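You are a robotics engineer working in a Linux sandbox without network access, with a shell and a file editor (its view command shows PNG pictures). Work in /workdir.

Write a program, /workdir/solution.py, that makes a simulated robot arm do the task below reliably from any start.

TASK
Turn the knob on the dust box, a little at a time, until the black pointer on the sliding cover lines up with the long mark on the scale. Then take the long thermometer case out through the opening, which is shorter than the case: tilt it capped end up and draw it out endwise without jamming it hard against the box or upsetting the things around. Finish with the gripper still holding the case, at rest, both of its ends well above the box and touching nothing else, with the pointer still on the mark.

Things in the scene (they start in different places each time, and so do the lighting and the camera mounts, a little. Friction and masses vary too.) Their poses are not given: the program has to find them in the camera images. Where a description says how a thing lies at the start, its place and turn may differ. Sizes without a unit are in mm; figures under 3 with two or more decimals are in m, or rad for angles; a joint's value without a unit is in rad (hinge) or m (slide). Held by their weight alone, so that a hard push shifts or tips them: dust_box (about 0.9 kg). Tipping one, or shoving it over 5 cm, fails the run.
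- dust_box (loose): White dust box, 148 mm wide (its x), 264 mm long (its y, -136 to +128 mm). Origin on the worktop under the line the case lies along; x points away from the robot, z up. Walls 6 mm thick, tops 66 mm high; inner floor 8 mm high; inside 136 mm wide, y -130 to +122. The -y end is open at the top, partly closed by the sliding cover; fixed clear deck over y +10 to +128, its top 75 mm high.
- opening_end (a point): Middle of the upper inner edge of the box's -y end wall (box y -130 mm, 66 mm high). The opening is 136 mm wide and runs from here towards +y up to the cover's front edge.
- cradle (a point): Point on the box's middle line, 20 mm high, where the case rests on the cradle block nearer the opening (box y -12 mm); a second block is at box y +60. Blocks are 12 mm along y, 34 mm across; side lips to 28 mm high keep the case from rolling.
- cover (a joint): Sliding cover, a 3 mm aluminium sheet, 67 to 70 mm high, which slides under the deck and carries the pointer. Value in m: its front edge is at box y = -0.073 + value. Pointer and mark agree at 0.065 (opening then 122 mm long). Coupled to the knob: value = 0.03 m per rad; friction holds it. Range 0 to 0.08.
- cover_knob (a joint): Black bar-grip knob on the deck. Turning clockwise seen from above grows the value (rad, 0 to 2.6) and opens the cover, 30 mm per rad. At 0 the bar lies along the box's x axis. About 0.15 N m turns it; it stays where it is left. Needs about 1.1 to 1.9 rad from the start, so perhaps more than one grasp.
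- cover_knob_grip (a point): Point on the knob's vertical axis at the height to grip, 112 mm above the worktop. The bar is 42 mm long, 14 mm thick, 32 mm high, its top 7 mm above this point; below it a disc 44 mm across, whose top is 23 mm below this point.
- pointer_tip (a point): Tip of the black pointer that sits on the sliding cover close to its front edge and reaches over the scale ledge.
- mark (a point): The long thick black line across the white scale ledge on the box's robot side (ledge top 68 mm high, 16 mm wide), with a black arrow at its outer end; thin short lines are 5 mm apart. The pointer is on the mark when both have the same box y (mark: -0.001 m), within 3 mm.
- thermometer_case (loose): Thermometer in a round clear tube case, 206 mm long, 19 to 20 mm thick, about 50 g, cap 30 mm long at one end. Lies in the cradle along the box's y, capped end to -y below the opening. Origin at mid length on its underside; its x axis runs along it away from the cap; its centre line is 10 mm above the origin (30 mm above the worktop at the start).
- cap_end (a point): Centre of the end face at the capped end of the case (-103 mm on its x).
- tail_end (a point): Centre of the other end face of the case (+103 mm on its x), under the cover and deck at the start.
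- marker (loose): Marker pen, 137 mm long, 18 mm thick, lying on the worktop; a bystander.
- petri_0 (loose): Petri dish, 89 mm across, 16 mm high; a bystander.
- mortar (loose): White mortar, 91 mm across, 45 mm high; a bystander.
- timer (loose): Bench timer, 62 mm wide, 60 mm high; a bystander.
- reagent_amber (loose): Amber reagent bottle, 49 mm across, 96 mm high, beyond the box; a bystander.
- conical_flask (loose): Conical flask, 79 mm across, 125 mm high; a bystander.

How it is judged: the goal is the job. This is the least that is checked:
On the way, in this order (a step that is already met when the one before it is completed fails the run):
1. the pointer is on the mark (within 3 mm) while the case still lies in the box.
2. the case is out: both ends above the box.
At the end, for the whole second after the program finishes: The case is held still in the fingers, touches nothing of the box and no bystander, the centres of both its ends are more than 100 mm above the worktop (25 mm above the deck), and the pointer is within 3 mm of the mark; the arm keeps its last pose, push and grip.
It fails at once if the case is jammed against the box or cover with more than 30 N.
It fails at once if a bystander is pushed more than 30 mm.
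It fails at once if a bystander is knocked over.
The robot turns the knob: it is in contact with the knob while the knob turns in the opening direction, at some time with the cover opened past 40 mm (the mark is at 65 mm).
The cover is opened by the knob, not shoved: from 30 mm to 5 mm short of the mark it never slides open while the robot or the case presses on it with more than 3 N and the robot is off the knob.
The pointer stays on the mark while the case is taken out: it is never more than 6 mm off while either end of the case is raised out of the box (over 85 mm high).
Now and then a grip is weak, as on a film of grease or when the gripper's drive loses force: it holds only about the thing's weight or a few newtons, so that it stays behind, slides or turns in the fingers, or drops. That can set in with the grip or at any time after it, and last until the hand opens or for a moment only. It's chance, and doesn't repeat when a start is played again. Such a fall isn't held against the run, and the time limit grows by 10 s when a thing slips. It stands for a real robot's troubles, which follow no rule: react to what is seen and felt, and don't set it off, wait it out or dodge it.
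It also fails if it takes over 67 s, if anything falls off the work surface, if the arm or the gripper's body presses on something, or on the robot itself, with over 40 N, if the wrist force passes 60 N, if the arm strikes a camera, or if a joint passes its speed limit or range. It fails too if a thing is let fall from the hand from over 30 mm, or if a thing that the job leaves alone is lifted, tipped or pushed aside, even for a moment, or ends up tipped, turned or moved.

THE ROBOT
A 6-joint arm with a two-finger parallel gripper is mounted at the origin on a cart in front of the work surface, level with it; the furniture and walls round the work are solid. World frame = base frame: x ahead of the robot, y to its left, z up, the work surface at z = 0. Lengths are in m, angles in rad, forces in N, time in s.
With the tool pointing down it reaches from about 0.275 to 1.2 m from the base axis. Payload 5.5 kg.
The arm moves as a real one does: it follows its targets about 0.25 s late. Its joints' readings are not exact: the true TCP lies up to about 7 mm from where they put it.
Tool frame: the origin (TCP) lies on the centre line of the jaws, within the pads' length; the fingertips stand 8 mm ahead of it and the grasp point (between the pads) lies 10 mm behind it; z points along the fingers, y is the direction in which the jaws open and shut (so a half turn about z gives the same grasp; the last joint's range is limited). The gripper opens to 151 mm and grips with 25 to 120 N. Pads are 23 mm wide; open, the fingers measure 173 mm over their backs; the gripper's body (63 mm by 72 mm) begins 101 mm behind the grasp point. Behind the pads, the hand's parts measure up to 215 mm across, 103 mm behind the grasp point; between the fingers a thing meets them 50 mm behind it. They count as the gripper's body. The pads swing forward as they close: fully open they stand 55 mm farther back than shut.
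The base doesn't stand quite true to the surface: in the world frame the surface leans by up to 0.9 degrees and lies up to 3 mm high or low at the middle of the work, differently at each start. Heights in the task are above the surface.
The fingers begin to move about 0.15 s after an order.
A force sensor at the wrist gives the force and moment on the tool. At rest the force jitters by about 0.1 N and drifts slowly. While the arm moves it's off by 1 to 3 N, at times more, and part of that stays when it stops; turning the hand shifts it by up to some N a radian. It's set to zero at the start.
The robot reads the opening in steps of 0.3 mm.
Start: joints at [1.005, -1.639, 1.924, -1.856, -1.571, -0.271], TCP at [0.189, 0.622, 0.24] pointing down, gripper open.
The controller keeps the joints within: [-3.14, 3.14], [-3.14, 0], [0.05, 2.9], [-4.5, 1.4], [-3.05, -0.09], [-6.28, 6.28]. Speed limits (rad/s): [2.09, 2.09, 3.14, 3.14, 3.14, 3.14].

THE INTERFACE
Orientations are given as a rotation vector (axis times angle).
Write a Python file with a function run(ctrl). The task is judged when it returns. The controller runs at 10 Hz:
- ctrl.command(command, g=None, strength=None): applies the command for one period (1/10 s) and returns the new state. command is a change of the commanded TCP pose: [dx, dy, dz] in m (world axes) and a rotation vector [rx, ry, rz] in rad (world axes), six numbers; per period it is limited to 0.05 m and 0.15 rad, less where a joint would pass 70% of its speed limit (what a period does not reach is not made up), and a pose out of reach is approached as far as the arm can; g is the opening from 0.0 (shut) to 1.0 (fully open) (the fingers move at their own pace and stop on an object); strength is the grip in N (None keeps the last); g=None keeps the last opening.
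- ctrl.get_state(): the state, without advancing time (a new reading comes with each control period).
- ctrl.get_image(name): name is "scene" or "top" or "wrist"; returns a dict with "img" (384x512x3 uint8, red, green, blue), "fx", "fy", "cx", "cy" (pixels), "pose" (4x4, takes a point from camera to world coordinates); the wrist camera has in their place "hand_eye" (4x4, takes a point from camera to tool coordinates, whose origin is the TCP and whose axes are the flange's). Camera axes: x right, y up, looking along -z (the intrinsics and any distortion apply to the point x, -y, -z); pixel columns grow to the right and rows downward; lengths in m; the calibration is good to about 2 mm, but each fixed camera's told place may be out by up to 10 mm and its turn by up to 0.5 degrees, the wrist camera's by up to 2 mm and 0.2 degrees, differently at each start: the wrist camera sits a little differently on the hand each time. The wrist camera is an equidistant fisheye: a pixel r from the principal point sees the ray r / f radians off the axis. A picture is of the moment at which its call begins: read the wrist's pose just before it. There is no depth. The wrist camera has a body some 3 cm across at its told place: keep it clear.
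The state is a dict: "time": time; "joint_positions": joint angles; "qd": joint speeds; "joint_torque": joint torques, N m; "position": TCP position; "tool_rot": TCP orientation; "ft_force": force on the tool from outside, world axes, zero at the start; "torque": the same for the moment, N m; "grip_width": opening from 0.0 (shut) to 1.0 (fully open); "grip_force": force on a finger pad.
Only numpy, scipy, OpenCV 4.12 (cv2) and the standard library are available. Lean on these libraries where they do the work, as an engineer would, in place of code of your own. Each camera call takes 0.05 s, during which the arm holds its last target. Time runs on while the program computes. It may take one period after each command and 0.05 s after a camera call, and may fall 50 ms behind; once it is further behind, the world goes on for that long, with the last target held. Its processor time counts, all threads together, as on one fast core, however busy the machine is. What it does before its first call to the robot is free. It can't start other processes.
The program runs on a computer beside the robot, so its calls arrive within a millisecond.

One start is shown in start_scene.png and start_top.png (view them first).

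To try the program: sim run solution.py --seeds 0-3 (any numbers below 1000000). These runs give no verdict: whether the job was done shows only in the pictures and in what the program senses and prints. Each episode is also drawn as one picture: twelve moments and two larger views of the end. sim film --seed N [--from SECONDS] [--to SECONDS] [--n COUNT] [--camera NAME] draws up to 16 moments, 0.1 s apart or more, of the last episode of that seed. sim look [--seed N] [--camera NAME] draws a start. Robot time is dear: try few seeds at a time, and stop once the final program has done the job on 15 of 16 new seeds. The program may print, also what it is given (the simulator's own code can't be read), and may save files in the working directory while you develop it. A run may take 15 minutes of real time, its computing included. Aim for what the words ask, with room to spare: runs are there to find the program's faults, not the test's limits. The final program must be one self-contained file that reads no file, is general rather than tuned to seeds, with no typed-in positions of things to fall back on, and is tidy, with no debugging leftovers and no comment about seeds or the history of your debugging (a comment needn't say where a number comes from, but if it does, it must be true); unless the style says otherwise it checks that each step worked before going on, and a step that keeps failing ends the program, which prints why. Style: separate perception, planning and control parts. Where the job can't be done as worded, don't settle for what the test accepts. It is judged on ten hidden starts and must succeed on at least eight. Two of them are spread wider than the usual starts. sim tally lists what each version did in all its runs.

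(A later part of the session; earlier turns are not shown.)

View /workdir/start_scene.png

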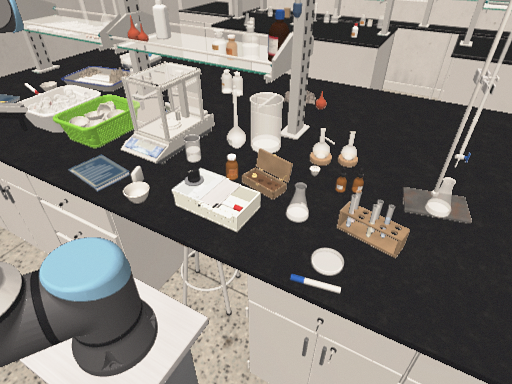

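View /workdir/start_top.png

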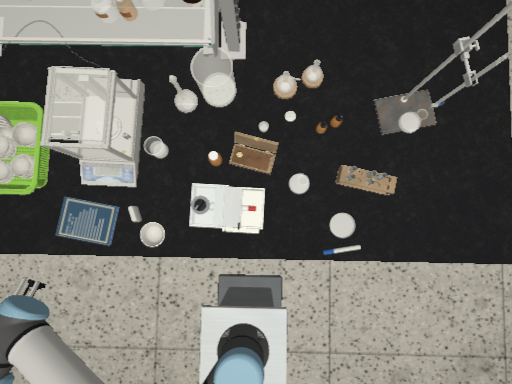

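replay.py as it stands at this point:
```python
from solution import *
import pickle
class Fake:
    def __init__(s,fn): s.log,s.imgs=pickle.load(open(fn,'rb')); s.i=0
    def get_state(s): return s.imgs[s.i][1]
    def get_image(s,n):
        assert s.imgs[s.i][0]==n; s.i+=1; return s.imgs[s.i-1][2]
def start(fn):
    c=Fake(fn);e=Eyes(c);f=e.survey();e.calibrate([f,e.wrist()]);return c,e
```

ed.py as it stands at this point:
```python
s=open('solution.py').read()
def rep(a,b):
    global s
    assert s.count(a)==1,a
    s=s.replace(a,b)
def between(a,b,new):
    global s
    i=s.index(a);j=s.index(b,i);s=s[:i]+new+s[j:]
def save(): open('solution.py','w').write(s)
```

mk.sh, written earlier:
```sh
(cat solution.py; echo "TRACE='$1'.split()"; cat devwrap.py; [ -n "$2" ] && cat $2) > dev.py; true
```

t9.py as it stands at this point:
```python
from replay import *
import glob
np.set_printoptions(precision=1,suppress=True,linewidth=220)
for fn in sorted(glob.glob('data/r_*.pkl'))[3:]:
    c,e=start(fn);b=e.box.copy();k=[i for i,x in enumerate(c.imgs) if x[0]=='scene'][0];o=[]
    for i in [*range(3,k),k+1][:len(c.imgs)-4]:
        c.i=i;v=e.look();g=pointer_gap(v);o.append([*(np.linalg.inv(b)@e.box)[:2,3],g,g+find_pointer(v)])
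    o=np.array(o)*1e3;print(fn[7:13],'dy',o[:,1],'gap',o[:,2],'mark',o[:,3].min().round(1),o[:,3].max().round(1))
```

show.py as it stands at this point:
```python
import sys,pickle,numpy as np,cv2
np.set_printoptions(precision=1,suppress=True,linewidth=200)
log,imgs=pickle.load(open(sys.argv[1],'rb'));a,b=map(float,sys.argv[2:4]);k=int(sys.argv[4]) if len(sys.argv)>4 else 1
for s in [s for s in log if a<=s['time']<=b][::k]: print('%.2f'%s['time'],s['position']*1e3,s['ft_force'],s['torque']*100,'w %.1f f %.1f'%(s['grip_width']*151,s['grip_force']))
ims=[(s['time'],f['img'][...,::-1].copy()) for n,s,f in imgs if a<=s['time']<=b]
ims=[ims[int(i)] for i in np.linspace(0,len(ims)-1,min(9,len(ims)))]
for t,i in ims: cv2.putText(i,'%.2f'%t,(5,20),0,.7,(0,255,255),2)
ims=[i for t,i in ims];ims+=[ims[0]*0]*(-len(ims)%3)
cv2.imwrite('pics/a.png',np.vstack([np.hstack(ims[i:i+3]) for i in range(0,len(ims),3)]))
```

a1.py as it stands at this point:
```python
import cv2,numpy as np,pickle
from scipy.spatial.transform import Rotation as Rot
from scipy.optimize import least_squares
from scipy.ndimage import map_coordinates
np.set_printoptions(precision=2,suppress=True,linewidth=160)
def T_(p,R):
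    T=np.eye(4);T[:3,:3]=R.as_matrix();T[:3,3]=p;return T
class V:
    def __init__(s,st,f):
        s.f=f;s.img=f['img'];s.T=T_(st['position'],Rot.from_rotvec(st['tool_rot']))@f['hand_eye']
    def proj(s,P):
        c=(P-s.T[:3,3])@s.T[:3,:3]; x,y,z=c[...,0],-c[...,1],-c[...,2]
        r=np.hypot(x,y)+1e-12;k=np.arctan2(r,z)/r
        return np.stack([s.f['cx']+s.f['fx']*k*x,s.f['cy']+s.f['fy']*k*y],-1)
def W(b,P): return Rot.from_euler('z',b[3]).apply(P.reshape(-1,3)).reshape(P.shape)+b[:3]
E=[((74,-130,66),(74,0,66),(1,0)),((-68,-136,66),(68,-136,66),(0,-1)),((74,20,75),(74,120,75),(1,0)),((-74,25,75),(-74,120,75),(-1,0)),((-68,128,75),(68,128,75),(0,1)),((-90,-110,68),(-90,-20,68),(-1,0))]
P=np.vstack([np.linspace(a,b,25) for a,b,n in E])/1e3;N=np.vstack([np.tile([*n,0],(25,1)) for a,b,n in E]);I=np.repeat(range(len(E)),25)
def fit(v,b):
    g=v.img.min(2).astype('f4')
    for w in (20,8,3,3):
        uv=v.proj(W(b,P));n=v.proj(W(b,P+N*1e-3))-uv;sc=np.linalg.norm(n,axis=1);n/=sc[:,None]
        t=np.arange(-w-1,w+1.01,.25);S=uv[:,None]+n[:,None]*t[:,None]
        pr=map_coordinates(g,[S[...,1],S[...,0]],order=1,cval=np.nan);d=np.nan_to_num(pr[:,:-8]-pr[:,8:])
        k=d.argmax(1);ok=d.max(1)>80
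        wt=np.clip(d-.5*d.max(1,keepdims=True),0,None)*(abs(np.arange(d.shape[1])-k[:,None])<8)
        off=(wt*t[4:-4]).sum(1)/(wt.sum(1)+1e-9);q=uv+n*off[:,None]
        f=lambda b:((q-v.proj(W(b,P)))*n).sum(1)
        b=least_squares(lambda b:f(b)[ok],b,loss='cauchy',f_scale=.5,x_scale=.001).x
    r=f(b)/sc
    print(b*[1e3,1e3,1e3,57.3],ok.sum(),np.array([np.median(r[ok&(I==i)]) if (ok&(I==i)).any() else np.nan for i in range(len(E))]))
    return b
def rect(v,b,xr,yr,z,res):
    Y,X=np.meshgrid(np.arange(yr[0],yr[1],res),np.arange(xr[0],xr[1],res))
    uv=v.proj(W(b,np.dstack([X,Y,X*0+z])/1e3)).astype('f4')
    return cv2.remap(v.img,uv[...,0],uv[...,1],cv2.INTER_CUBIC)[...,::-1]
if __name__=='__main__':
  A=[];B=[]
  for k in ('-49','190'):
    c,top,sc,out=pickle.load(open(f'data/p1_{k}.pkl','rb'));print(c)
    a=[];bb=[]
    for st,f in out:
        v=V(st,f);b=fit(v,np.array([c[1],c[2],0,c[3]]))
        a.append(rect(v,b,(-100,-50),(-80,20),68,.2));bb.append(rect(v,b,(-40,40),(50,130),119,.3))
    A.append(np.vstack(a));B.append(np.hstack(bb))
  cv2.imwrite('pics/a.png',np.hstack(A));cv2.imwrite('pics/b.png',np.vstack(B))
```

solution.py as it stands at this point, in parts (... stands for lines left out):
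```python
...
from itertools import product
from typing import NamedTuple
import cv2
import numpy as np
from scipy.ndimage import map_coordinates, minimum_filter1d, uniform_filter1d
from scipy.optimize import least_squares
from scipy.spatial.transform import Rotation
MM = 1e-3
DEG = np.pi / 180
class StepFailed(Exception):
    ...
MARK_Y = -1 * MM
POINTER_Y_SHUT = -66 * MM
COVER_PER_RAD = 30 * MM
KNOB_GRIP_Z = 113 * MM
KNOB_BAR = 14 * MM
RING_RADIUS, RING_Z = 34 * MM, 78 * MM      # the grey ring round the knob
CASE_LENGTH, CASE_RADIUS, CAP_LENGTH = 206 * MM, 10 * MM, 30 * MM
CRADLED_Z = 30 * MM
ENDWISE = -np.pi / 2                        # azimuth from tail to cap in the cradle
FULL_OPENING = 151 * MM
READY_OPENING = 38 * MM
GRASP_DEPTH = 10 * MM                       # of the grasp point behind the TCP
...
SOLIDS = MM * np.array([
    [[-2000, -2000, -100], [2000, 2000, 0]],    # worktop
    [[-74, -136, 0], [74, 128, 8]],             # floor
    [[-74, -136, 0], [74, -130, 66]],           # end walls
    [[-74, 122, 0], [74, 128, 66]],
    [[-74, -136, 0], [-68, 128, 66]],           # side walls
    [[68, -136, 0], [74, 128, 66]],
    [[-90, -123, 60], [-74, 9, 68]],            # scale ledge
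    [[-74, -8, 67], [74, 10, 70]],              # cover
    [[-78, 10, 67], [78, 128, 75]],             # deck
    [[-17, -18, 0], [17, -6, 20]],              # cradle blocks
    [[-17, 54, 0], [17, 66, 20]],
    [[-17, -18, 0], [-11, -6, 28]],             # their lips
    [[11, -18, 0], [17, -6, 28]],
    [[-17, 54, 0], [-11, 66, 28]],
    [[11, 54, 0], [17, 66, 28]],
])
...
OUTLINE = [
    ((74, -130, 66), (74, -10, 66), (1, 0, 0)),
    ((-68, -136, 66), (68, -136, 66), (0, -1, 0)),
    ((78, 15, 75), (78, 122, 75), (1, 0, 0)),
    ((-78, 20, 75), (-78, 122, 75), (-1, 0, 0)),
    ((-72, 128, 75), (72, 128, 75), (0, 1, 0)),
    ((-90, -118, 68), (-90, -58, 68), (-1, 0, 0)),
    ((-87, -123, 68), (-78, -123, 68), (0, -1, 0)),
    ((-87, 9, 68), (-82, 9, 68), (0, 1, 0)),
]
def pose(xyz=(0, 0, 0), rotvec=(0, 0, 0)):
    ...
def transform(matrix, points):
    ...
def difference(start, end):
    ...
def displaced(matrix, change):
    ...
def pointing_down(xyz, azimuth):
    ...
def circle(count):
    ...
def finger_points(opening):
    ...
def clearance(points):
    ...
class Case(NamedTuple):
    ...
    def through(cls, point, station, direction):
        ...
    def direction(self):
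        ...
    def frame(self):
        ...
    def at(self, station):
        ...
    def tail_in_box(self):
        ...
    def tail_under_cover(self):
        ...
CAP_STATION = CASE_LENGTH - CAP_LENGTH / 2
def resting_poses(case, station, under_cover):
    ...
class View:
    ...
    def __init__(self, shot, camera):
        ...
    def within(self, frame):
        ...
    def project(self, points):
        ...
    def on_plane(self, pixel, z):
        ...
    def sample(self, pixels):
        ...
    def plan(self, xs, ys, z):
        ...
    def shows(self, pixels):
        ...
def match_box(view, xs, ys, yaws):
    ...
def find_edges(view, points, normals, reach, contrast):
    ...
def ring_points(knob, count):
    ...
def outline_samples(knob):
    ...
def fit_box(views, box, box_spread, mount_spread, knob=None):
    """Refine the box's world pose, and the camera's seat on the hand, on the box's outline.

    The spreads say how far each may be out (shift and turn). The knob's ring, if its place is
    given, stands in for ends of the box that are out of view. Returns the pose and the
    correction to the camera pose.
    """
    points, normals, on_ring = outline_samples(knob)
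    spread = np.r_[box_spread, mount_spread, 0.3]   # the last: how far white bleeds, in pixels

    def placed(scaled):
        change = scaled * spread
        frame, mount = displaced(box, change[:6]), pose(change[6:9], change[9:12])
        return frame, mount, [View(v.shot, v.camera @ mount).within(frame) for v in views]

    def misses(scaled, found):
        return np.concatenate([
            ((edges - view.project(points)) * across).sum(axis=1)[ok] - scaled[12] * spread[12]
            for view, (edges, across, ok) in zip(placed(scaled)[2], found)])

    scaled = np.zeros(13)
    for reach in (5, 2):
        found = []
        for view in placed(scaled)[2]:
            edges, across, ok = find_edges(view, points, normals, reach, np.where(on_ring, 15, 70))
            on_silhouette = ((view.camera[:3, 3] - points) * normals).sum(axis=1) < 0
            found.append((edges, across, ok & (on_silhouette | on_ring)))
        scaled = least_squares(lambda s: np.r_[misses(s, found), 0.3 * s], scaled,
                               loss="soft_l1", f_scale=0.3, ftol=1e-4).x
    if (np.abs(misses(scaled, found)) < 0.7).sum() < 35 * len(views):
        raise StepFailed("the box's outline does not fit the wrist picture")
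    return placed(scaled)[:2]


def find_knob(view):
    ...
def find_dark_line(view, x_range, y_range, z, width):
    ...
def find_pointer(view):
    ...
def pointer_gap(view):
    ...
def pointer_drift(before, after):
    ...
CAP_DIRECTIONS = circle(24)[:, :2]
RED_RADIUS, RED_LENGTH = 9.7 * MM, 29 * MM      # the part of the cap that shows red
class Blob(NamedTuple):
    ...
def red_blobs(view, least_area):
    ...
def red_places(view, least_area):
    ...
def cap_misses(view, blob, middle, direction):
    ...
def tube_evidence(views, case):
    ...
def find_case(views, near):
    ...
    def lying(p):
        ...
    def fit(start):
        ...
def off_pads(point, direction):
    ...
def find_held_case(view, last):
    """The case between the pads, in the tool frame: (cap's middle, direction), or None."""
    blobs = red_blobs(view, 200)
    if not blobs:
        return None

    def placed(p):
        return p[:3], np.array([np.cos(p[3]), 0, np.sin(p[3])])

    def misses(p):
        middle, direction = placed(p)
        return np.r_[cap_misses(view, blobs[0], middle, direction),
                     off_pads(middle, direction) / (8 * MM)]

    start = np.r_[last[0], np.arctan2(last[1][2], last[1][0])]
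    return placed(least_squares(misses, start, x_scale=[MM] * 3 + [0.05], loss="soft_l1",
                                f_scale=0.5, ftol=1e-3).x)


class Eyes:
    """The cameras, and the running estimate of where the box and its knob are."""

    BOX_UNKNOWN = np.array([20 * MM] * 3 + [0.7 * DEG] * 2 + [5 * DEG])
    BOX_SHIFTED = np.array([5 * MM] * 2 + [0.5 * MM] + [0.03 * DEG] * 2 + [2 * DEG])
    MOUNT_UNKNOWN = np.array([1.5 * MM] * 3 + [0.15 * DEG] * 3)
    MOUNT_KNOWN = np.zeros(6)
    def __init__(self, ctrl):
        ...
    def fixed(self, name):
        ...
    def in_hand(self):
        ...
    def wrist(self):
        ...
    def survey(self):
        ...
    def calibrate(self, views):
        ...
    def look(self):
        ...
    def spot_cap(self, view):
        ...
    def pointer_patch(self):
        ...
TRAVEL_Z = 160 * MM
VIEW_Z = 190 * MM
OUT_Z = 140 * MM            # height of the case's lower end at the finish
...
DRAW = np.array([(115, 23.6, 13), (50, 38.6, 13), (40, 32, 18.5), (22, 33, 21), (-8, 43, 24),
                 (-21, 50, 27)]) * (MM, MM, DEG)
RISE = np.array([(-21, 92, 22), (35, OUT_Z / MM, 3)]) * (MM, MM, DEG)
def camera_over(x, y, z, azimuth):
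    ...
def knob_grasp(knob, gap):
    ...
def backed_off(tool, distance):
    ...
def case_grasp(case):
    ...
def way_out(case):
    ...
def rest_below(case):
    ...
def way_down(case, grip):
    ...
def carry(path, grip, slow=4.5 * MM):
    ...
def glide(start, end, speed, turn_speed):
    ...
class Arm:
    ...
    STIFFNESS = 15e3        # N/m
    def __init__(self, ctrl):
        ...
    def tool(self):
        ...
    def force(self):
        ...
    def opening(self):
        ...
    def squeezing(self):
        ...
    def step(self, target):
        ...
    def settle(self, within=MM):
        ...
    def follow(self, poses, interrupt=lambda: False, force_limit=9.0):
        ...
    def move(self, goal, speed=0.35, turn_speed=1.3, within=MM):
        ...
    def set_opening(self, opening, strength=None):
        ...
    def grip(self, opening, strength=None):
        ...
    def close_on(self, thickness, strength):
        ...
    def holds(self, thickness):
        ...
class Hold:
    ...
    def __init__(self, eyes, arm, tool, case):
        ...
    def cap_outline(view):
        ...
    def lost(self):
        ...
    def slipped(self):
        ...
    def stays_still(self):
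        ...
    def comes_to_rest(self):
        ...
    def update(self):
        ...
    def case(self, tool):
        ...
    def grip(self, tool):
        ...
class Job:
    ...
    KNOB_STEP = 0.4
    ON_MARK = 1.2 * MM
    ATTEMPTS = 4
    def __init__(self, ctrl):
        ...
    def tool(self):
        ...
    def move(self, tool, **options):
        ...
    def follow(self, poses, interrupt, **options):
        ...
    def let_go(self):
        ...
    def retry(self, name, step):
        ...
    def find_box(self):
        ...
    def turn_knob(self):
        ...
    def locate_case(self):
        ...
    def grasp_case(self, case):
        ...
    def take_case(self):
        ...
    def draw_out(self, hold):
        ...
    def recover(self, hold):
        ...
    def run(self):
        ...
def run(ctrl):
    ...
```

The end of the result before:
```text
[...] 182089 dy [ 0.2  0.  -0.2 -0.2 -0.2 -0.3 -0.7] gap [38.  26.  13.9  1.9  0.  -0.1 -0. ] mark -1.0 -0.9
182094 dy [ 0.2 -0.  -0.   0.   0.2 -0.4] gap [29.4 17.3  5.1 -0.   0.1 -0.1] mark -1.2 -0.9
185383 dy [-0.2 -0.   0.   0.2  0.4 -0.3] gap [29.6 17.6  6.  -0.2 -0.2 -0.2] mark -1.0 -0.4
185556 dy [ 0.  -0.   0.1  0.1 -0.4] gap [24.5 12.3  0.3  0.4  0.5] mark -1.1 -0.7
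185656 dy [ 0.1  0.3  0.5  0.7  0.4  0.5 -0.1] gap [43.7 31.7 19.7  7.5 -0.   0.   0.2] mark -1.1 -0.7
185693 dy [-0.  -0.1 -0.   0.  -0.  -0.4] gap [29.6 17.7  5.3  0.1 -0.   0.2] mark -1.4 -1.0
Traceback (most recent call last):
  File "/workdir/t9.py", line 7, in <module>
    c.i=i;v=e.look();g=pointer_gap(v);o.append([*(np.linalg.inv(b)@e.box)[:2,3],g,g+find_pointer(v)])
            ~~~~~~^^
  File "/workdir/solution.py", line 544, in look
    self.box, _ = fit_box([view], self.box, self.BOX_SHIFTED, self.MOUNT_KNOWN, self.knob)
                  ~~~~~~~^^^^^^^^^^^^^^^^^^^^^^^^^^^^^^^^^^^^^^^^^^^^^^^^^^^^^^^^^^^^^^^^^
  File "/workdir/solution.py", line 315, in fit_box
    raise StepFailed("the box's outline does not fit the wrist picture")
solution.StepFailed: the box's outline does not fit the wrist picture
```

```bash
cd /workdir; cat > t10.py <<'E'
from replay import *
import sys
np.set_printoptions(precision=1,suppress=True,linewidth=220)
src=open('solution.py').read().replace('    if (np.abs(misses(scaled, found)) < 0.7)','    print("   inl",(np.abs(misses(scaled, found)) < 0.7).sum(),found[-1][2].sum(),found[-1][2][on_ring].sum(),end="")\n    if (np.abs(misses(scaled, found)) < 0.7)')
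G={};exec(src,G)
for fn in sys.argv[1:]:
    c=Fake(fn);e=G['Eyes'](c);f=e.survey();e.calibrate([f,e.wrist()]);print();b=e.box.copy();k=[i for i,x in enumerate(c.imgs) if x[0]=='scene'][0]
    for i in [*range(3,k),k+1]:
        c.i=i
        try: v=e.look();print(' t',round(c.imgs[i][1]['time'],1),difference(np.eye(4),np.linalg.inv(b)@e.box)*1e3,round(pointer_gap(v)*1e3,1))
        except Exception as x: print(x)
E
python3 t10.py data/r_188433.pkl data/r_188448.pkl
```

```text
   inl 119 119 0   inl 225 51 7
   inl 5 5 5the box's outline does not fit the wrist picture
   inl 18 18 5the box's outline does not fit the wrist picture
   inl 34 35 8the box's outline does not fit the wrist picture
   inl 75 75 20 t 17.0 [ 6.5 -4.7  0.2 -0.1 -0.1 -8.3] 12.4
   inl 97 97 29 t 18.3 [  6.2  -4.7   0.5   0.3  -0.2 -10.9] 12.5
   inl 83 84 13 t 22.5 [  7.7  -4.    0.6   2.7  -0.5 -64.9] 2.5
   inl 88 88 13 t 23.3 [  7.6  -4.1   0.6   3.3  -0.8 -71.7] 0.7
   inl 90 90 13 t 24.0 [  7.6  -4.3   0.5   3.8  -1.2 -74.1] 0.2
   inl 109 109 23 t 25.3 [  7.6  -4.5   0.2   4.1  -1.4 -74.2] 0.2
   inl 83 83 0 t 26.8 [  9.9  -3.1   0.2   4.2  -1.5 -74.7] 0.1
   inl 142 142 0   inl 313 114 32
   inl 107 107 22 t 9.9 [-0.1  0.1  0.2 -0.2 -0.1  1. ] 41.8
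   inl 84 84 23 t 11.2 [-0.3  0.3  0.1 -1.1 -0.1  2.2] 41.7
   inl 104 104 31 t 12.4 [-0.2  0.1  0.1 -1.5 -0.   1.7] 41.7
   inl 84 84 23 t 16.9 [-0.4  0.1 -0.  -2.   0.   1.3] 30.3
   inl 73 73 23 t 18.1 [-0.4  0.2 -0.1 -2.4 -0.   1.2] 18.4
   inl 78 81 23 t 19.4 [-0.3  0.3 -0.1 -2.9 -0.1  2.8] 6.3
   inl 93 93 23 t 20.4 [-0.4  0.1  0.2 -5.5 -0.3  1.9] -0.1
   inl 115 115 32 t 21.8 [-0.8 -0.   0.5 -5.7 -0.3  2.4] -0.2
   inl 82 82 0 t 23.2 [-0.9 -0.7  0.5 -5.8 -0.4  2.7] 0.1
```

```bash
cd /workdir; python3 - <<'E'
from ed import *
rep("    for reach in (5, 2):","    for reach in (11, 4, 2):")
rep("ok & (on_silhouette | on_ring)))","ok & np.where(on_ring, reach < 5, on_silhouette)))")
rep("[0.5 * MM] + [0.03 * DEG] * 2 + [2 * DEG])","[0.5 * MM, 0, 0, 2 * DEG])")
save()
E
python3 t10.py data/r_188433.pkl data/r_188448.pkl; python3 t9.py; python3 - <<'E'
from replay import *
import glob
np.set_printoptions(precision=1,suppress=True,linewidth=220)
for fn in sorted(glob.glob('data/r_*.pkl'))[3:]:
    c=Fake(fn);e=Eyes(c);b0=e.box;f=e.survey();b1=e.box;e.calibrate([f,e.wrist()]);print(fn,difference(b0,b1)[[0,1,2,5]]*1e3,difference(b1,e.box)*1e3,difference(np.eye(4),e.mount)*1e3,e.knob*1e3)
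E
```

```text
   inl 119 119 0   inl 306 127 34
   inl 82 82 24 t 10.3 [ 0.1  0.1 -0.1 -0.  -0.  -0.7] 29.2
   inl 73 73 24 t 11.6 [-0.2  0.2 -0.2  0.   0.   0.4] 28.4
   inl 95 95 32 t 12.8 [-0.5  0.2 -0.   0.   0.   0.3] 28.4
   inl 72 74 21 t 17.0 [ -1.    0.1  -0.1  -0.2  -0.1 -11.9] 12.3
   inl 94 94 29 t 18.3 [ -1.4   0.1  -0.3  -0.2  -0.1 -11.6] 12.5
   inl 83 84 13 t 22.5 [  1.5   1.6  -0.5  -0.9  -0.5 -68. ] 2.5
   inl 88 88 13 t 23.3 [  1.8   1.5  -0.6  -1.   -0.6 -73.9] 0.7
   inl 90 90 13 t 24.0 [  1.9   1.4  -0.6  -1.   -0.6 -76.1] 0.2
   inl 109 109 23 t 25.3 [  1.7   1.2  -0.9  -1.   -0.6 -75.9] 0.2
   inl 83 83 0 t 26.8 [  1.5   0.7  -0.8  -1.   -0.6 -74.7] 0.1
   inl 142 142 0   inl 339 140 32
   inl 107 107 22 t 9.9 [-0.2  0.   0.2  0.   0.  -0.1] 42.0
   inl 84 84 23 t 11.2 [-0.4  0.3  0.3 -0.  -0.   1.2] 41.8
   inl 104 104 31 t 12.4 [-0.4  0.1  0.2 -0.  -0.   0.7] 41.7
   inl 83 83 23 t 16.9 [-0.5  0.1  0.2 -0.  -0.   0.4] 30.3
   inl 73 73 23 t 18.1 [-0.7  0.3  0.1 -0.  -0.   0.1] 18.4
   inl 80 81 23 t 19.4 [-0.6  0.4 -0.1 -0.  -0.   1.7] 6.3
   inl 93 93 23 t 20.4 [-0.7  0.2  0.2 -0.  -0.   1.2] -0.1
   inl 115 115 32 t 21.8 [-1.2  0.3  0.5 -0.  -0.   1.7] -0.3
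   inl 82 82 0 t 23.2 [-1.4 -0.4  0.5 -0.  -0.   2.5] 0.1
167746 dy [-0.1  0.1  0.1  0.3  0.2  0.2  0.3 -0.1] gap [32.8 21.   8.7  0.  -1.  -0.7 -0.6 -0.4] mark -1.4 -1.0
169524 dy [0.  0.3 0.3 0.3 0.3 0.1] gap [29.1 17.2  5.2 -0.6 -0.5 -0.5] mark -1.0 -0.5
169663 dy [0.1 0.1 0.1 0.2 0.3 0.3 0.3 0.3 0. ] gap [43.5 31.6 19.5  7.5  0.1 -1.3 -0.6 -0.4 -0.1] mark -1.1 -0.8
169796 dy [ 0.1  0.1  0.1  0.   0.1  0.1 -0.  -0.2] gap [39.2 27.1 15.1  2.8 -1.1 -0.6 -0.6 -0.3] mark -1.3 -1.0
170307 dy [ 0.1  0.1  0.1  0.2  0.2  0.2 -0.1] gap [26.5 14.3  2.3 -1.2 -0.7 -0.4 -0.4] mark -1.3 -1.0
170776 dy [0.1 0.3 0.4 0.3 0.5 0.2] gap [30.6 18.6  6.5 -0.1 -0.4 -0.3] mark -1.0 -0.8
170881 dy [0.2 0.1 0.2 0.4 0.4 0.4 0.1] gap [28.  15.9  3.9 -1.  -0.5 -0.7 -0.4] mark -1.1 -0.9
173786 dy [0.1 0.1 0.2 0.2 0.2 0.1] gap [24.6 12.5  0.5 -0.9 -0.6 -0.6] mark -1.1 -1.0
174846 dy [ 0.   0.2  0.3  0.3  0.5 -0.4] gap [35.7 23.8 11.5  0.1 -0.2  0.1] mark -1.2 -0.8
175067 dy [-0.1 -0.1 -0.1  0.   0.1  0.1  0.3 -0.3] gap [42.5 30.5 18.4  6.3 -0.1 -0.9 -0.9 -0.5] mark -1.1 -0.7
175122 dy [ 0.   0.2  0.5  0.6  0.3  0.4 -0. ] gap [44.  32.  20.2  8.1 -0.3 -0.3 -0.2] mark -1.0 -0.8
178561 dy [-0.1  0.2  0.2  0.1  0.5 -0.1] gap [34.9 23.  10.7  0.1 -0.1  0.2] mark -1.2 -0.6
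178575 dy [-0.  -0.1  0.   0.   0.4 -0.4] gap [28.4 16.4  4.1  0.3  0.2  0.3] mark -1.3 -0.8
178721 dy [ 0.   0.1  0.2  0.  -0.3] gap [24.6 12.6  0.5  0.4  0.7] mark -1.1 -0.9
178952 dy [ 0.1  0.2  0.2  0.2 -0.  -0.6] gap [34.8 22.9 10.5 -0.1 -0.   0. ] mark -1.3 -0.6
179938 dy [ 0.1  0.2  0.2  0.3  0.3 -0.4] gap [35.2 23.2 11.   0.  -0.1  0.2] mark -1.3 -0.7
181994 dy [-0.1 -0.   0.2  0.4  0.3  0.5 -0.1] gap [43.9 31.8 19.9  7.8 -0.1 -0.2 -0.1] mark -1.0 -0.8
182089 dy [ 0.2 -0.  -0.2 -0.2 -0.2 -0.3 -0.8] gap [38.2 26.1 13.8  1.9  0.  -0.1 -0. ] mark -1.2 -0.8
182094 dy [ 0.2 -0.  -0.1 -0.   0.2 -0.4] gap [29.4 17.3  5.1 -0.   0.1 -0.1] mark -1.2 -0.9
185383 dy [-0.2 -0.1  0.   0.2  0.4 -0.2] gap [29.6 17.6  6.  -0.2 -0.3 -0.2] mark -1.0 -0.4
185556 dy [ 0.1  0.   0.1  0.1 -0.4] gap [24.5 12.3  0.3  0.4  0.5] mark -1.1 -0.7
185656 dy [0.1 0.3 0.5 0.7 0.5 0.6 0. ] gap [43.7 31.7 19.7  7.5 -0.   0.   0.2] mark -1.1 -0.7
185693 dy [-0.1 -0.1 -0.  -0.  -0.1 -0.5] gap [29.6 17.7  5.3  0.1 -0.   0.2] mark -1.4 -1.0
188433 dy [0.1 0.2 0.2 0.1 0.1 1.6 1.5 1.4 1.2 0.7] gap [29.2 28.4 28.4 12.3 12.5  2.5  0.7  0.2  0.2  0.1] mark -1.5 -0.9
188448 dy [ 0.   0.3  0.1  0.1  0.3  0.4  0.2  0.3 -0.4] gap [42.  41.8 41.7 30.3 18.4  6.3 -0.1 -0.3  0.1] mark -1.0 -0.6
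data/r_167746.pkl [  6.  -12.    5.    4.5] [ 2.7  1.6 -0.5  4.   1.2  0.2] [ 2.1 -0.8 -0.2  3.2 -2.2 -0.7] [ 0.  92.1]
data/r_169524.pkl [ 3.1  8.5  1.3 -6.7] [ 1.7 -0.1  1.1  5.7 -0.4  0.1] [ 1.3 -1.6 -0.4  2.7 -0.6 -0.3] [ 0.1 92.3]
data/r_169663.pkl [ 3.8 -0.2  3.3 23.9] [ 0.5 -1.7  0.9  4.3 -2.3 -0.9] [ 0.5 -2.1 -0.4  1.  -0.4 -0.4] [-0.  92.2]
data/r_169796.pkl [-7.  -7.2  3.2 12.4] [0.6 1.1 0.4 4.8 1.1 0.1] [0.6 0.1 0.  2.3 0.3 0.1] [ 0.  92.1]
data/r_170307.pkl [ 6.6 -4.7  5.7  8.5] [ 1.5 -0.6 -0.5  5.3 -1.2  0.2] [ 0.4 -1.3 -0.3  1.9 -2.5 -0.7] [ 0.  92.1]
data/r_170776.pkl [  2.8  -0.9   7.6 -25.9] [ 0.9 -0.   0.5  6.3  1.3  0.1] [ 0.7 -1.7 -0.4  3.6 -0.5 -0.3] [ 0.1 92.2]
data/r_170881.pkl [ 3.2  2.   6.  -8.5] [ 2.2  0.   0.6  6.2 -4.5 -0.8] [ 1.3 -1.1 -0.3  2.8 -1.3 -0.5] [-0.  92.2]
data/r_173786.pkl [ 15.8  -0.7  -2.1 -24.1] [ 0.1  1.5  0.7  3.7  0.3 -0.5] [1.  0.7 0.2 1.6 2.6 0.7] [-0.1 92.2]
data/r_174846.pkl [-0.9 -5.2  5.9 -3.5] [ 3.3  0.3 -0.9  4.4 -0.1  0.3] [ 1.9 -0.3 -0.1  2.5 -3.  -0.7] [ 0.2 92.1]
data/r_175067.pkl [ 1.6  6.3  3.6 10.9] [ 1.2  0.4  0.3  1.2  2.5 -0.2] [ 2.1 -0.3 -0.1  1.   1.6  0.3] [-0.  92.2]
data/r_175122.pkl [-5.7 -6.6  3.8  6.2] [ 0.1 -1.3  0.3  2.3  3.7 -0.6] [ 0.7 -2.2 -0.4  1.8  1.6  0.2] [ 0.1 92.3]
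data/r_178561.pkl [  5.  -14.9   4.2   2.7] [ 1.6  0.2  0.3  1.  -5.1  0.2] [ 0.3 -0.3 -0.1  0.6 -2.3 -0.6] [ 0.1 92.2]
data/r_178575.pkl [  0.7 -10.1   6.6 -13.6] [ 2.  -1.4  0.2  2.5 -5.6 -0.4] [ 0.6 -1.9 -0.4  1.9 -2.9 -0.8] [-0.1 92.1]
data/r_178721.pkl [ 15.8  -0.7  -2.1 -24.1] [ 0.1  1.5  0.7  3.5 -0.  -0.6] [1.  0.7 0.2 1.5 2.6 0.7] [-0.1 92.2]
data/r_178952.pkl [-9.6 -5.6  6.5  2.9] [-0.8 -0.7 -0.5  1.8  3.3 -0.4] [-0.1 -0.9 -0.2 -0.   0.7  0.1] [ 0.1 92. ]
data/r_179938.pkl [ -1.5  -6.6   4.1 -15. ] [ 3.6 -0.4 -0.8  4.9 -2.8  0.1] [ 2.3 -1.3 -0.3  3.5 -2.8 -0.8] [-0.  92.1]
data/r_181994.pkl [9.6 6.3 7.3 9. ] [1.1 0.7 0.3 4.5 3.9 0.1] [ 2.2 -0.6 -0.2  2.9  2.1  0.3] [ 0.1 92.2]
data/r_182089.pkl [ -6.5 -11.7   6.3  -6.8] [ 2.4 -1.1 -0.8 -3.2 -7.8 -1.2] [ 1.3 -0.1 -0.  -1.  -2.  -0.5] [-0.2 92.2]
data/r_182094.pkl [12.8 -6.1  6.9 19.8] [ 0.8 -1.5  0.2  3.9  1.7  0.1] [ 0.8 -2.4 -0.4  1.8 -0.7 -0.4] [-0.1 92.1]
data/r_185383.pkl [ 4.5  6.1  4.5 10.6] [ 1.7  0.   0.5  4.4 -2.3 -0.3] [ 1.3 -1.2 -0.3  2.6 -0.5 -0.3] [ 0.2 92.6]
data/r_185556.pkl [ -7.  -11.    5.7  12.5] [ 0.1 -1.2  0.9  5.2  3.3 -0.1] [ 0.8 -2.  -0.4  2.   0.3 -0. ] [-0.  92.4]
data/r_185656.pkl [  4.8   2.4   2.5 -14.4] [ 1.  -0.4  0.3  3.5  0.1 -0.8] [ 1.3 -1.3 -0.3  1.7  0.8 -0. ] [ 0.1 92.1]
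data/r_185693.pkl [ 0.7  3.7  6.4 25.7] [ 0.7  0.5  0.5  3.7 -1.5 -0.4] [ 0.8 -0.3 -0.1  1.9  0.7  0.1] [ 0. 92.]
data/r_188433.pkl [  6.6 -10.6   3.1   1.4] [ 3.9 -2.4  0.9  2.5 -6.1  0.1] [ 1.8 -2.6 -0.4  0.4 -3.9 -0.9] [-0.1 92.1]
data/r_188448.pkl [  8.7   0.9   4.6 -29.3] [ 3.2 -0.2  0.3  5.  -1.4 -0.5] [ 2.8 -1.3 -0.3  2.6 -0.7 -0.5] [-0.1 92.2]
```

```bash
cd /workdir; python3 - <<'E'
from ed import *
between("    def misses(scaled, found)","    scaled = np.zeros(13)",'''    def misses(scaled, found):
        bleed = scaled[12] * spread[12]
        return [((edges - view.project(points)) * across).sum(axis=1)[ok] - bleed
                for view, (edges, across, ok) in zip(placed(scaled)[2], found)]

''')
rep("lambda s: np.r_[misses(s, found), 0.3 * s], scaled,","lambda s: np.concatenate([*misses(s, found), 0.3 * s]), scaled,")
rep("if (np.abs(misses(scaled, found)) < 0.7).sum() < 35 * len(views):","if min((np.abs(miss) < 0.7).sum() for miss in misses(scaled, found)) < 40:")
save()
E
awk 'length>100{print FILENAME": "FNR}' solution.py; python3 t9.py | wc -l; sim run solution.py --seeds 1000-1007
```

```text
25
seed 1000: ran (39.93 s, 0.07 s of it while the program computed)
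  peaks (forces smoothed over 0.04 s; joint_speed as a share of its limit): {'wrist_N': 8.24, 'joint_speed': 0.46}
  printed:
    the case slipped or touched something; its tail is 12 mm high
    taking the case: the case was laid down to be gripped afresh
    done: case out and held, pointer 0.0 mm from the mark
seed 1001: ran (32.15 s, 0.05 s of it while the program computed)
  peaks (forces smoothed over 0.04 s; joint_speed as a share of its limit): {'wrist_N': 10.12, 'joint_speed': 0.54}
  printed:
    done: case out and held, pointer 0.1 mm from the mark
seed 1002: ran (31.35 s, 0.05 s of it while the program computed)
  peaks (forces smoothed over 0.04 s; joint_speed as a share of its limit): {'wrist_N': 8.22, 'joint_speed': 0.53}
  printed:
    done: case out and held, pointer 0.0 mm from the mark
seed 1003: ran (30.25 s)
  peaks (forces smoothed over 0.04 s; joint_speed as a share of its limit): {'wrist_N': 8.08, 'joint_speed': 0.49}
  printed:
    done: case out and held, pointer 0.1 mm from the mark
seed 1004: ran (32.17 s, 0.07 s of it while the program computed)
  peaks (forces smoothed over 0.04 s; joint_speed as a share of its limit): {'wrist_N': 9.17, 'joint_speed': 0.58}
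  printed:
    done: case out and held, pointer 0.1 mm from the mark
seed 1005: ran (30.77 s, 0.12 s of it while the program computed)
  peaks (forces smoothed over 0.04 s; joint_speed as a share of its limit): {'wrist_N': 8.02, 'joint_speed': 0.45}
  printed:
    done: case out and held, pointer 0.2 mm from the mark
seed 1006: ran (31.42 s, 0.07 s of it while the program computed)
  peaks (forces smoothed over 0.04 s; joint_speed as a share of its limit): {'wrist_N': 8.39, 'joint_speed': 0.53}
  printed:
    done: case out and held, pointer 0.2 mm from the mark
seed 1007: ran (32.05 s, 0.05 s of it while the program computed)
  peaks (forces smoothed over 0.04 s; joint_speed as a share of its limit): {'wrist_N': 8.02, 'joint_speed': 0.56}
  printed:
    done: case out and held, pointer 0.1 mm from the mark
seed 1000 drawn, picture: /workdir/pics/film_40_1000.png
seed 1001 drawn, picture: /workdir/pics/film_40_1001.png
seed 1002 drawn, picture: /workdir/pics/film_40_1002.png
seed 1003 drawn, picture: /workdir/pics/film_40_1003.png
seed 1004 drawn, picture: /workdir/pics/film_40_1004.png
seed 1005 drawn, picture: /workdir/pics/film_40_1005.png
seed 1006 drawn, picture: /workdir/pics/film_40_1006.png
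seed 1007 drawn, picture: /workdir/pics/film_40_1007.png
8 run
```

```bash
cd /workdir; sim film --seed 1000 --from 21 --to 39.5 --n 16 --camera wrist; sim run solution.py --seeds 1008-1015
```

```text
picture: /workdir/pics/part_2_1000.png
seed 1008: ran (32.3 s, 0.1 s of it while the program computed)
  peaks (forces smoothed over 0.04 s; joint_speed as a share of its limit): {'wrist_N': 9.49, 'joint_speed': 0.48}
  printed:
    done: case out and held, pointer 0.1 mm from the mark
seed 1009: ran (31.81 s, 0.06 s of it while the program computed)
  peaks (forces smoothed over 0.04 s; joint_speed as a share of its limit): {'wrist_N': 8.2, 'joint_speed': 0.5}
  printed:
    done: case out and held, pointer 0.0 mm from the mark
seed 1010: ran (31.9 s, 0.05 s of it while the program computed)
  peaks (forces smoothed over 0.04 s; joint_speed as a share of its limit): {'wrist_N': 9.16, 'joint_speed': 0.54}
  printed:
    done: case out and held, pointer 0.0 mm from the mark
seed 1011: ran (29.9 s)
  peaks (forces smoothed over 0.04 s; joint_speed as a share of its limit): {'wrist_N': 7.67, 'joint_speed': 0.5}
  printed:
    done: case out and held, pointer 0.1 mm from the mark
seed 1012: ran (30.5 s, 0.05 s of it while the program computed)
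  peaks (forces smoothed over 0.04 s; joint_speed as a share of its limit): {'wrist_N': 8.66, 'joint_speed': 0.5}
  printed:
    done: case out and held, pointer 0.1 mm from the mark
seed 1013: ran (31.5 s, 0.05 s of it while the program computed)
  peaks (forces smoothed over 0.04 s; joint_speed as a share of its limit): {'wrist_N': 9.41, 'joint_speed': 0.56}
  printed:
    done: case out and held, pointer 0.1 mm from the mark
seed 1014: ran (31.0 s, 0.05 s of it while the program computed)
  peaks (forces smoothed over 0.04 s; joint_speed as a share of its limit): {'wrist_N': 9.1, 'joint_speed': 0.51}
  printed:
    done: case out and held, pointer 0.1 mm from the mark
seed 1015: ran (32.15 s, 0.05 s of it while the program computed)
  peaks (forces smoothed over 0.04 s; joint_speed as a share of its limit): {'wrist_N': 7.87, 'joint_speed': 0.56}
  printed:
    done: case out and held, pointer 0.2 mm from the mark
seed 1008 drawn, picture: /workdir/pics/film_48_1008.png
seed 1009 drawn, picture: /workdir/pics/film_48_1009.png
seed 1010 drawn, picture: /workdir/pics/film_48_1010.png
seed 1011 drawn, picture: /workdir/pics/film_48_1011.png
seed 1012 drawn, picture: /workdir/pics/film_48_1012.png
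seed 1013 drawn, picture: /workdir/pics/film_48_1013.png
seed 1014 drawn, picture: /workdir/pics/film_48_1014.png
seed 1015 drawn, picture: /workdir/pics/film_48_1015.png
8 run
```

```bash
cd /workdir; cat > fin.py <<'E'
import cv2,numpy as np,glob,subprocess
A=[];B=[]
for s in range(1000,1016):
    im=cv2.imread(glob.glob(f'pics/film_*_{s}.png')[0])
    p=subprocess.run(['sim','look','--seed',str(s),'--camera','top'],capture_output=True,text=True).stdout.split()[-1]
    a=cv2.resize(cv2.imread(p),(600,450),interpolation=cv2.INTER_CUBIC);b=im[675:1125,600:1200]
    n=lambda x:np.clip(cv2.cvtColor(x,cv2.COLOR_BGR2GRAY).astype('f4'),0,255)
    ga,gb=n(a),n(b);gb=gb*ga[330:,400:].mean()/gb[330:,400:].mean()
    B.append(np.clip(np.dstack([ga,gb,gb])[120:330,100:500],0,255).astype('u1'))
    t=np.hstack([cv2.resize(im[450+30:450+170,900+80:900+220],(240,240),interpolation=cv2.INTER_CUBIC),im[675+110:675+350,190:400]]);cv2.putText(t,str(s),(3,235),0,.6,(0,255,255),2);A.append(t)
g=lambda L:np.vstack([np.hstack(L[i:i+4]) for i in range(0,16,4)])
cv2.imwrite('pics/a.png',g(A));cv2.imwrite('pics/b.png',g(B))
E
python3 fin.py; sim tally | tail -8
```

View /workdir/pics/a.png

View /workdir/pics/b.png

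View /workdir/pics/part_2_1000.png

```text
version 4, dev.py: 3 runs, on seeds 0-2; peak wrist force 8 N, highest fall 0 mm, largest shift of a thing to be left alone 0 mm
version 5, dev.py: 6 runs, on seeds 2-7; peak wrist force 32 N, highest fall 0 mm, largest shift of a thing to be left alone 0 mm
version 6, dev.py: 4 runs, on seeds 8-11; peak wrist force 13 N, highest fall 76 mm, largest shift of a thing to be left alone 126 mm
version 7, dev.py: 5 runs, on seeds 11-15; peak wrist force 11 N, highest fall 38 mm, largest shift of a thing to be left alone 0 mm
version 8, dev.py: 4 runs, on seeds 16-19; peak wrist force 11 N, highest fall 23 mm, largest shift of a thing to be left alone 0 mm
version 9, dev.py: 4 runs, on seeds 20-23; peak wrist force 10 N, highest fall 24 mm, largest shift of a thing to be left alone 0 mm
version 10, dev.py: 2 runs, on seeds 24-25; peak wrist force 11 N, highest fall 2 mm, largest shift of a thing to be left alone 0 mm
version 11, solution.py as it stands: 16 runs, on seeds 1000-1015; peak wrist force 10 N, highest fall 1 mm, largest shift of a thing to be left alone 0 mm
```

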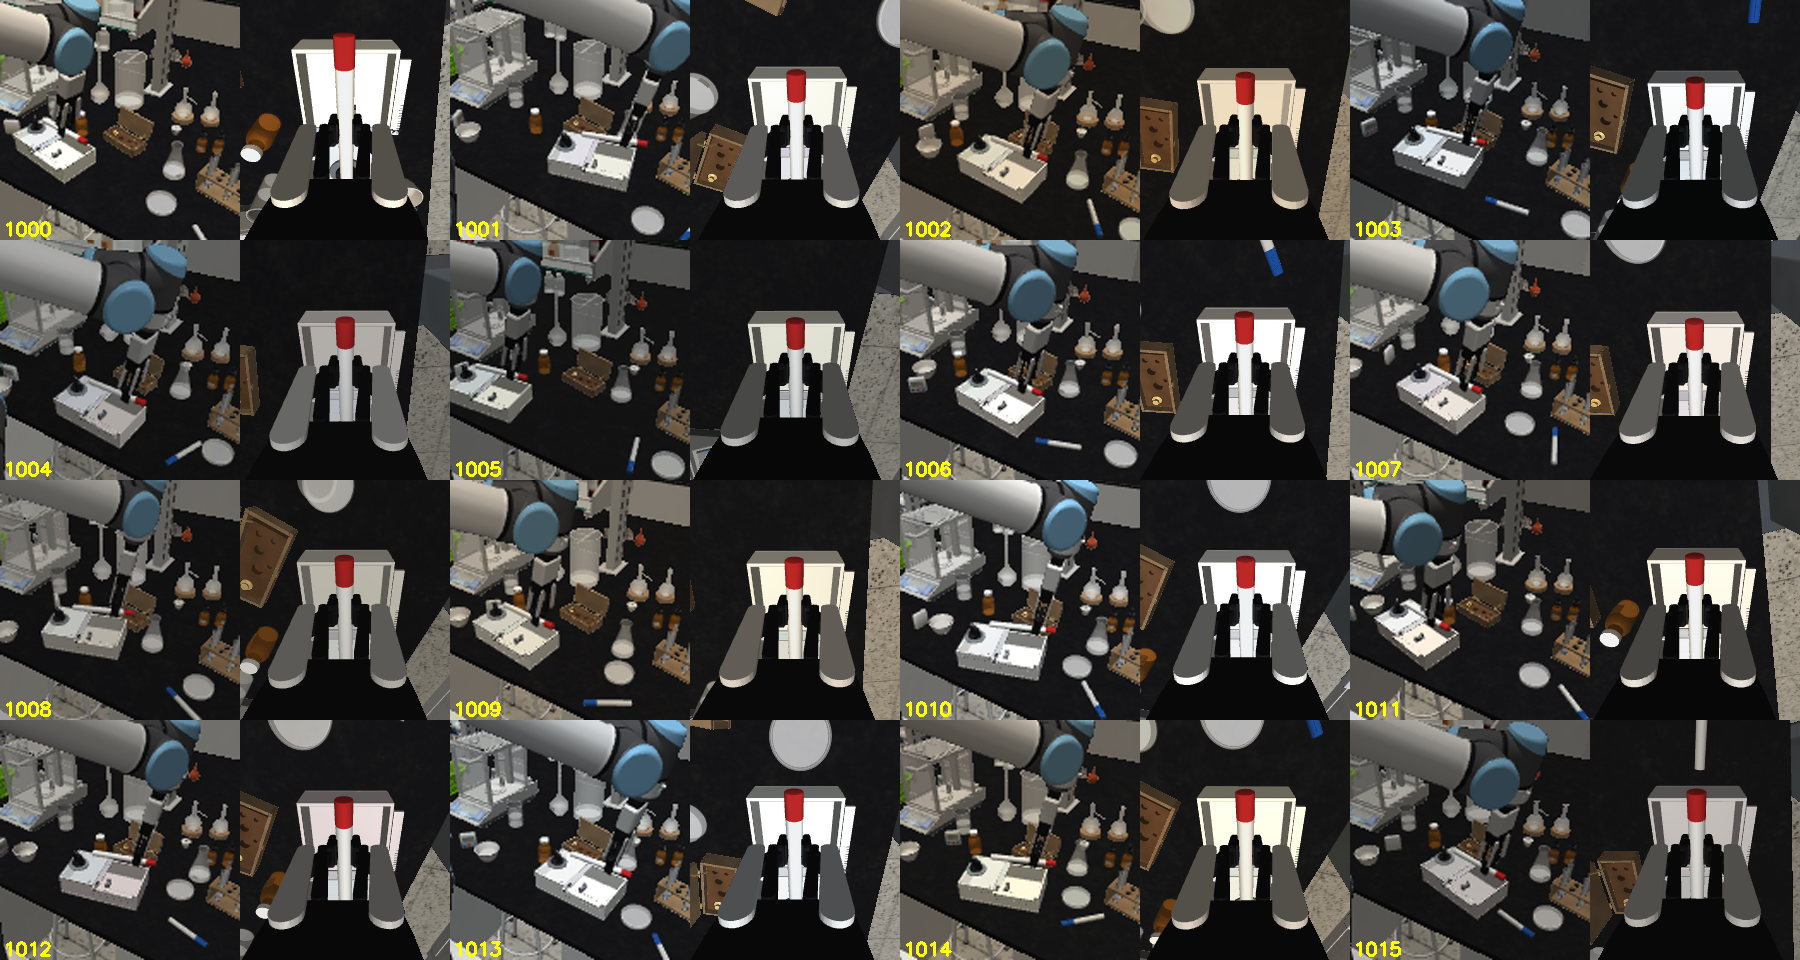

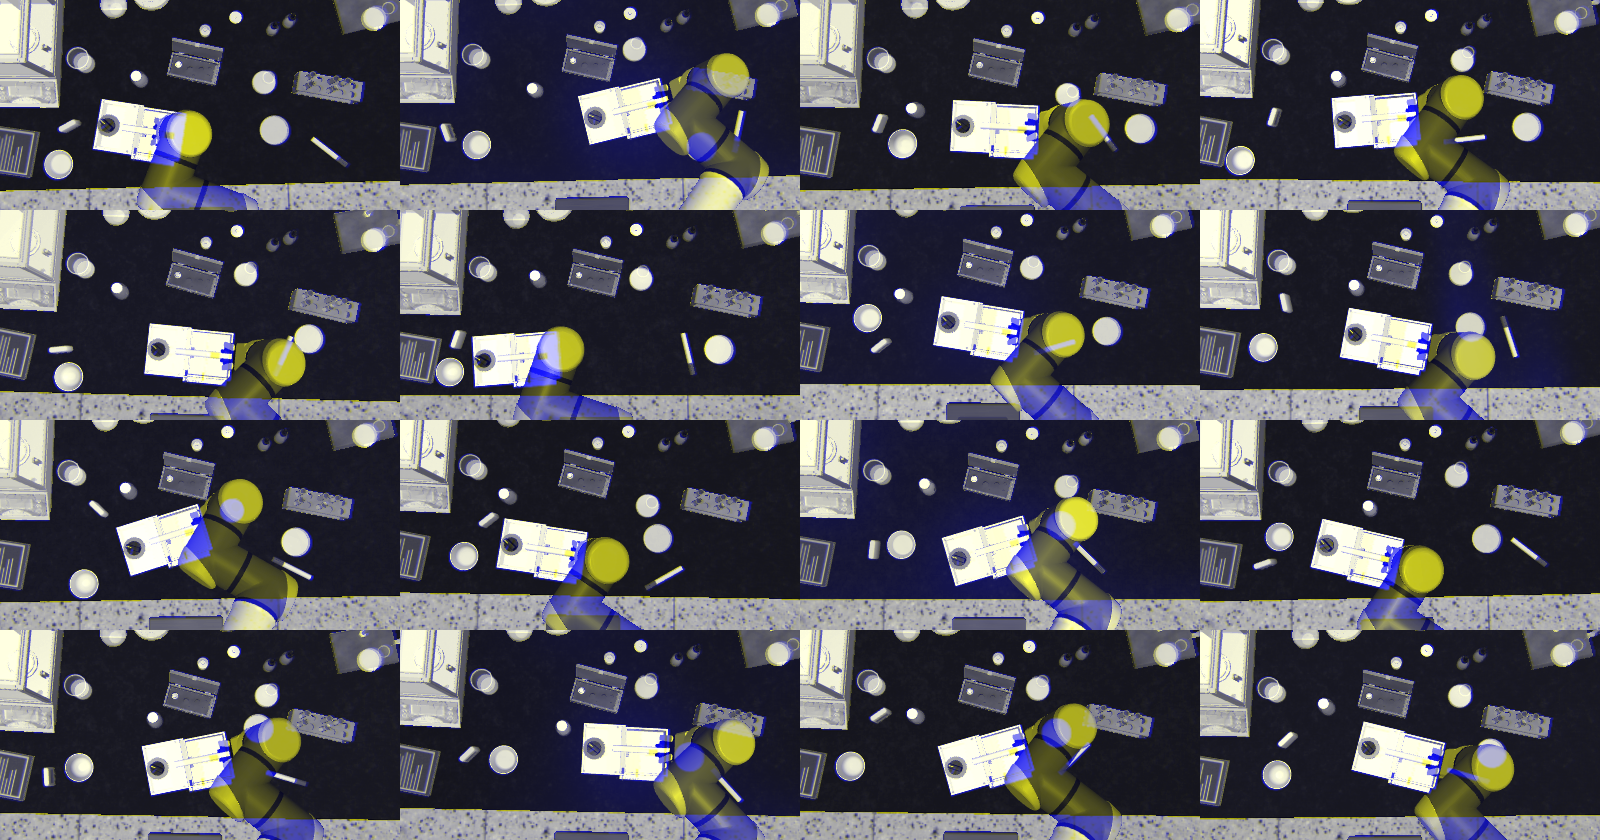

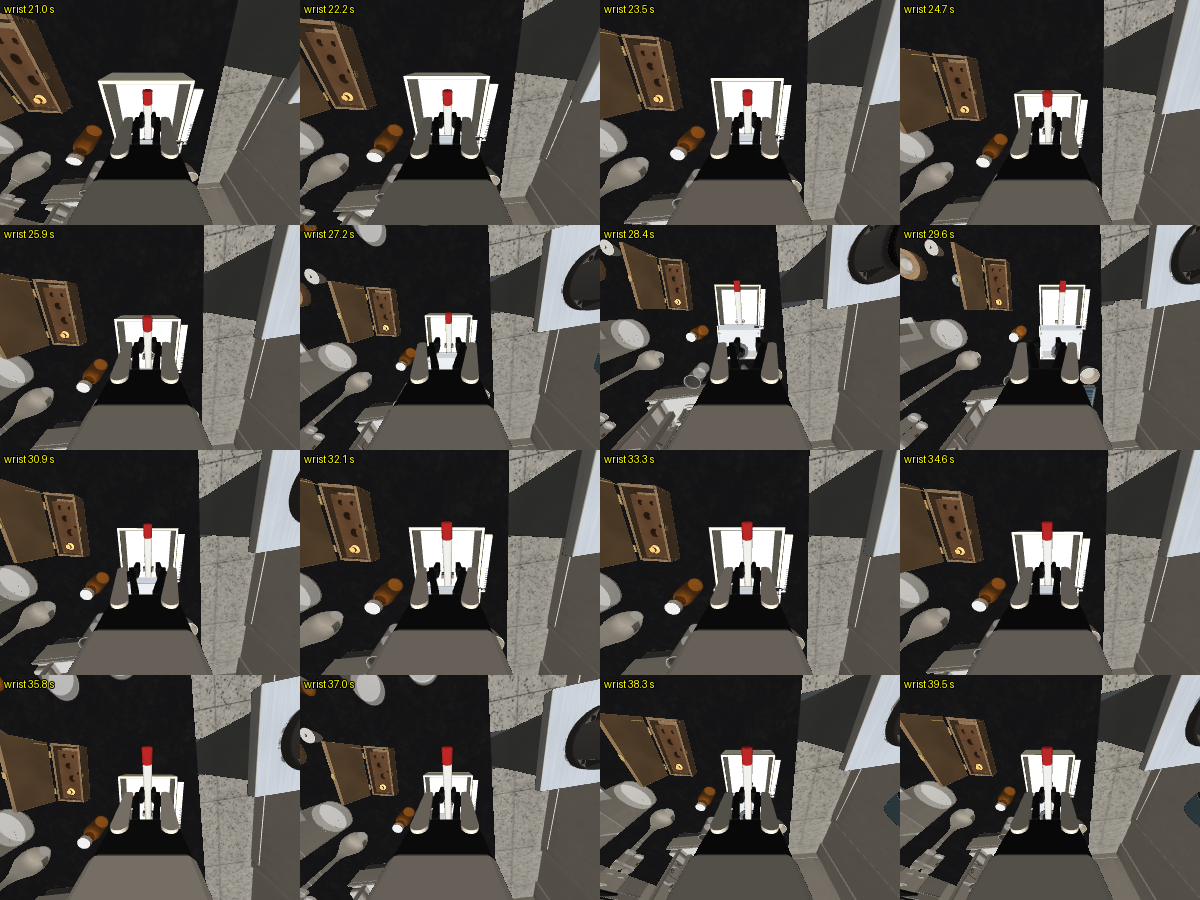

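```bash
cd /workdir; mkdir -p dev; mv a?.py t*.py p?.py path.py inj* dev.py devwrap.py ed.py fin.py mk.sh replay.py show.py data dev/; rm -rf __pycache__; ls; grep -nE "seed|open\(|pickle|TODO" solution.py; sim tally | tail -1
```

```text
dev
pics
solution.py
start_scene.png
start_top.png
version 11, solution.py as it stands: 16 runs, on seeds 1000-1015; peak wrist force 10 N, highest fall 1 mm, largest shift of a thing to be left alone 0 mm
```

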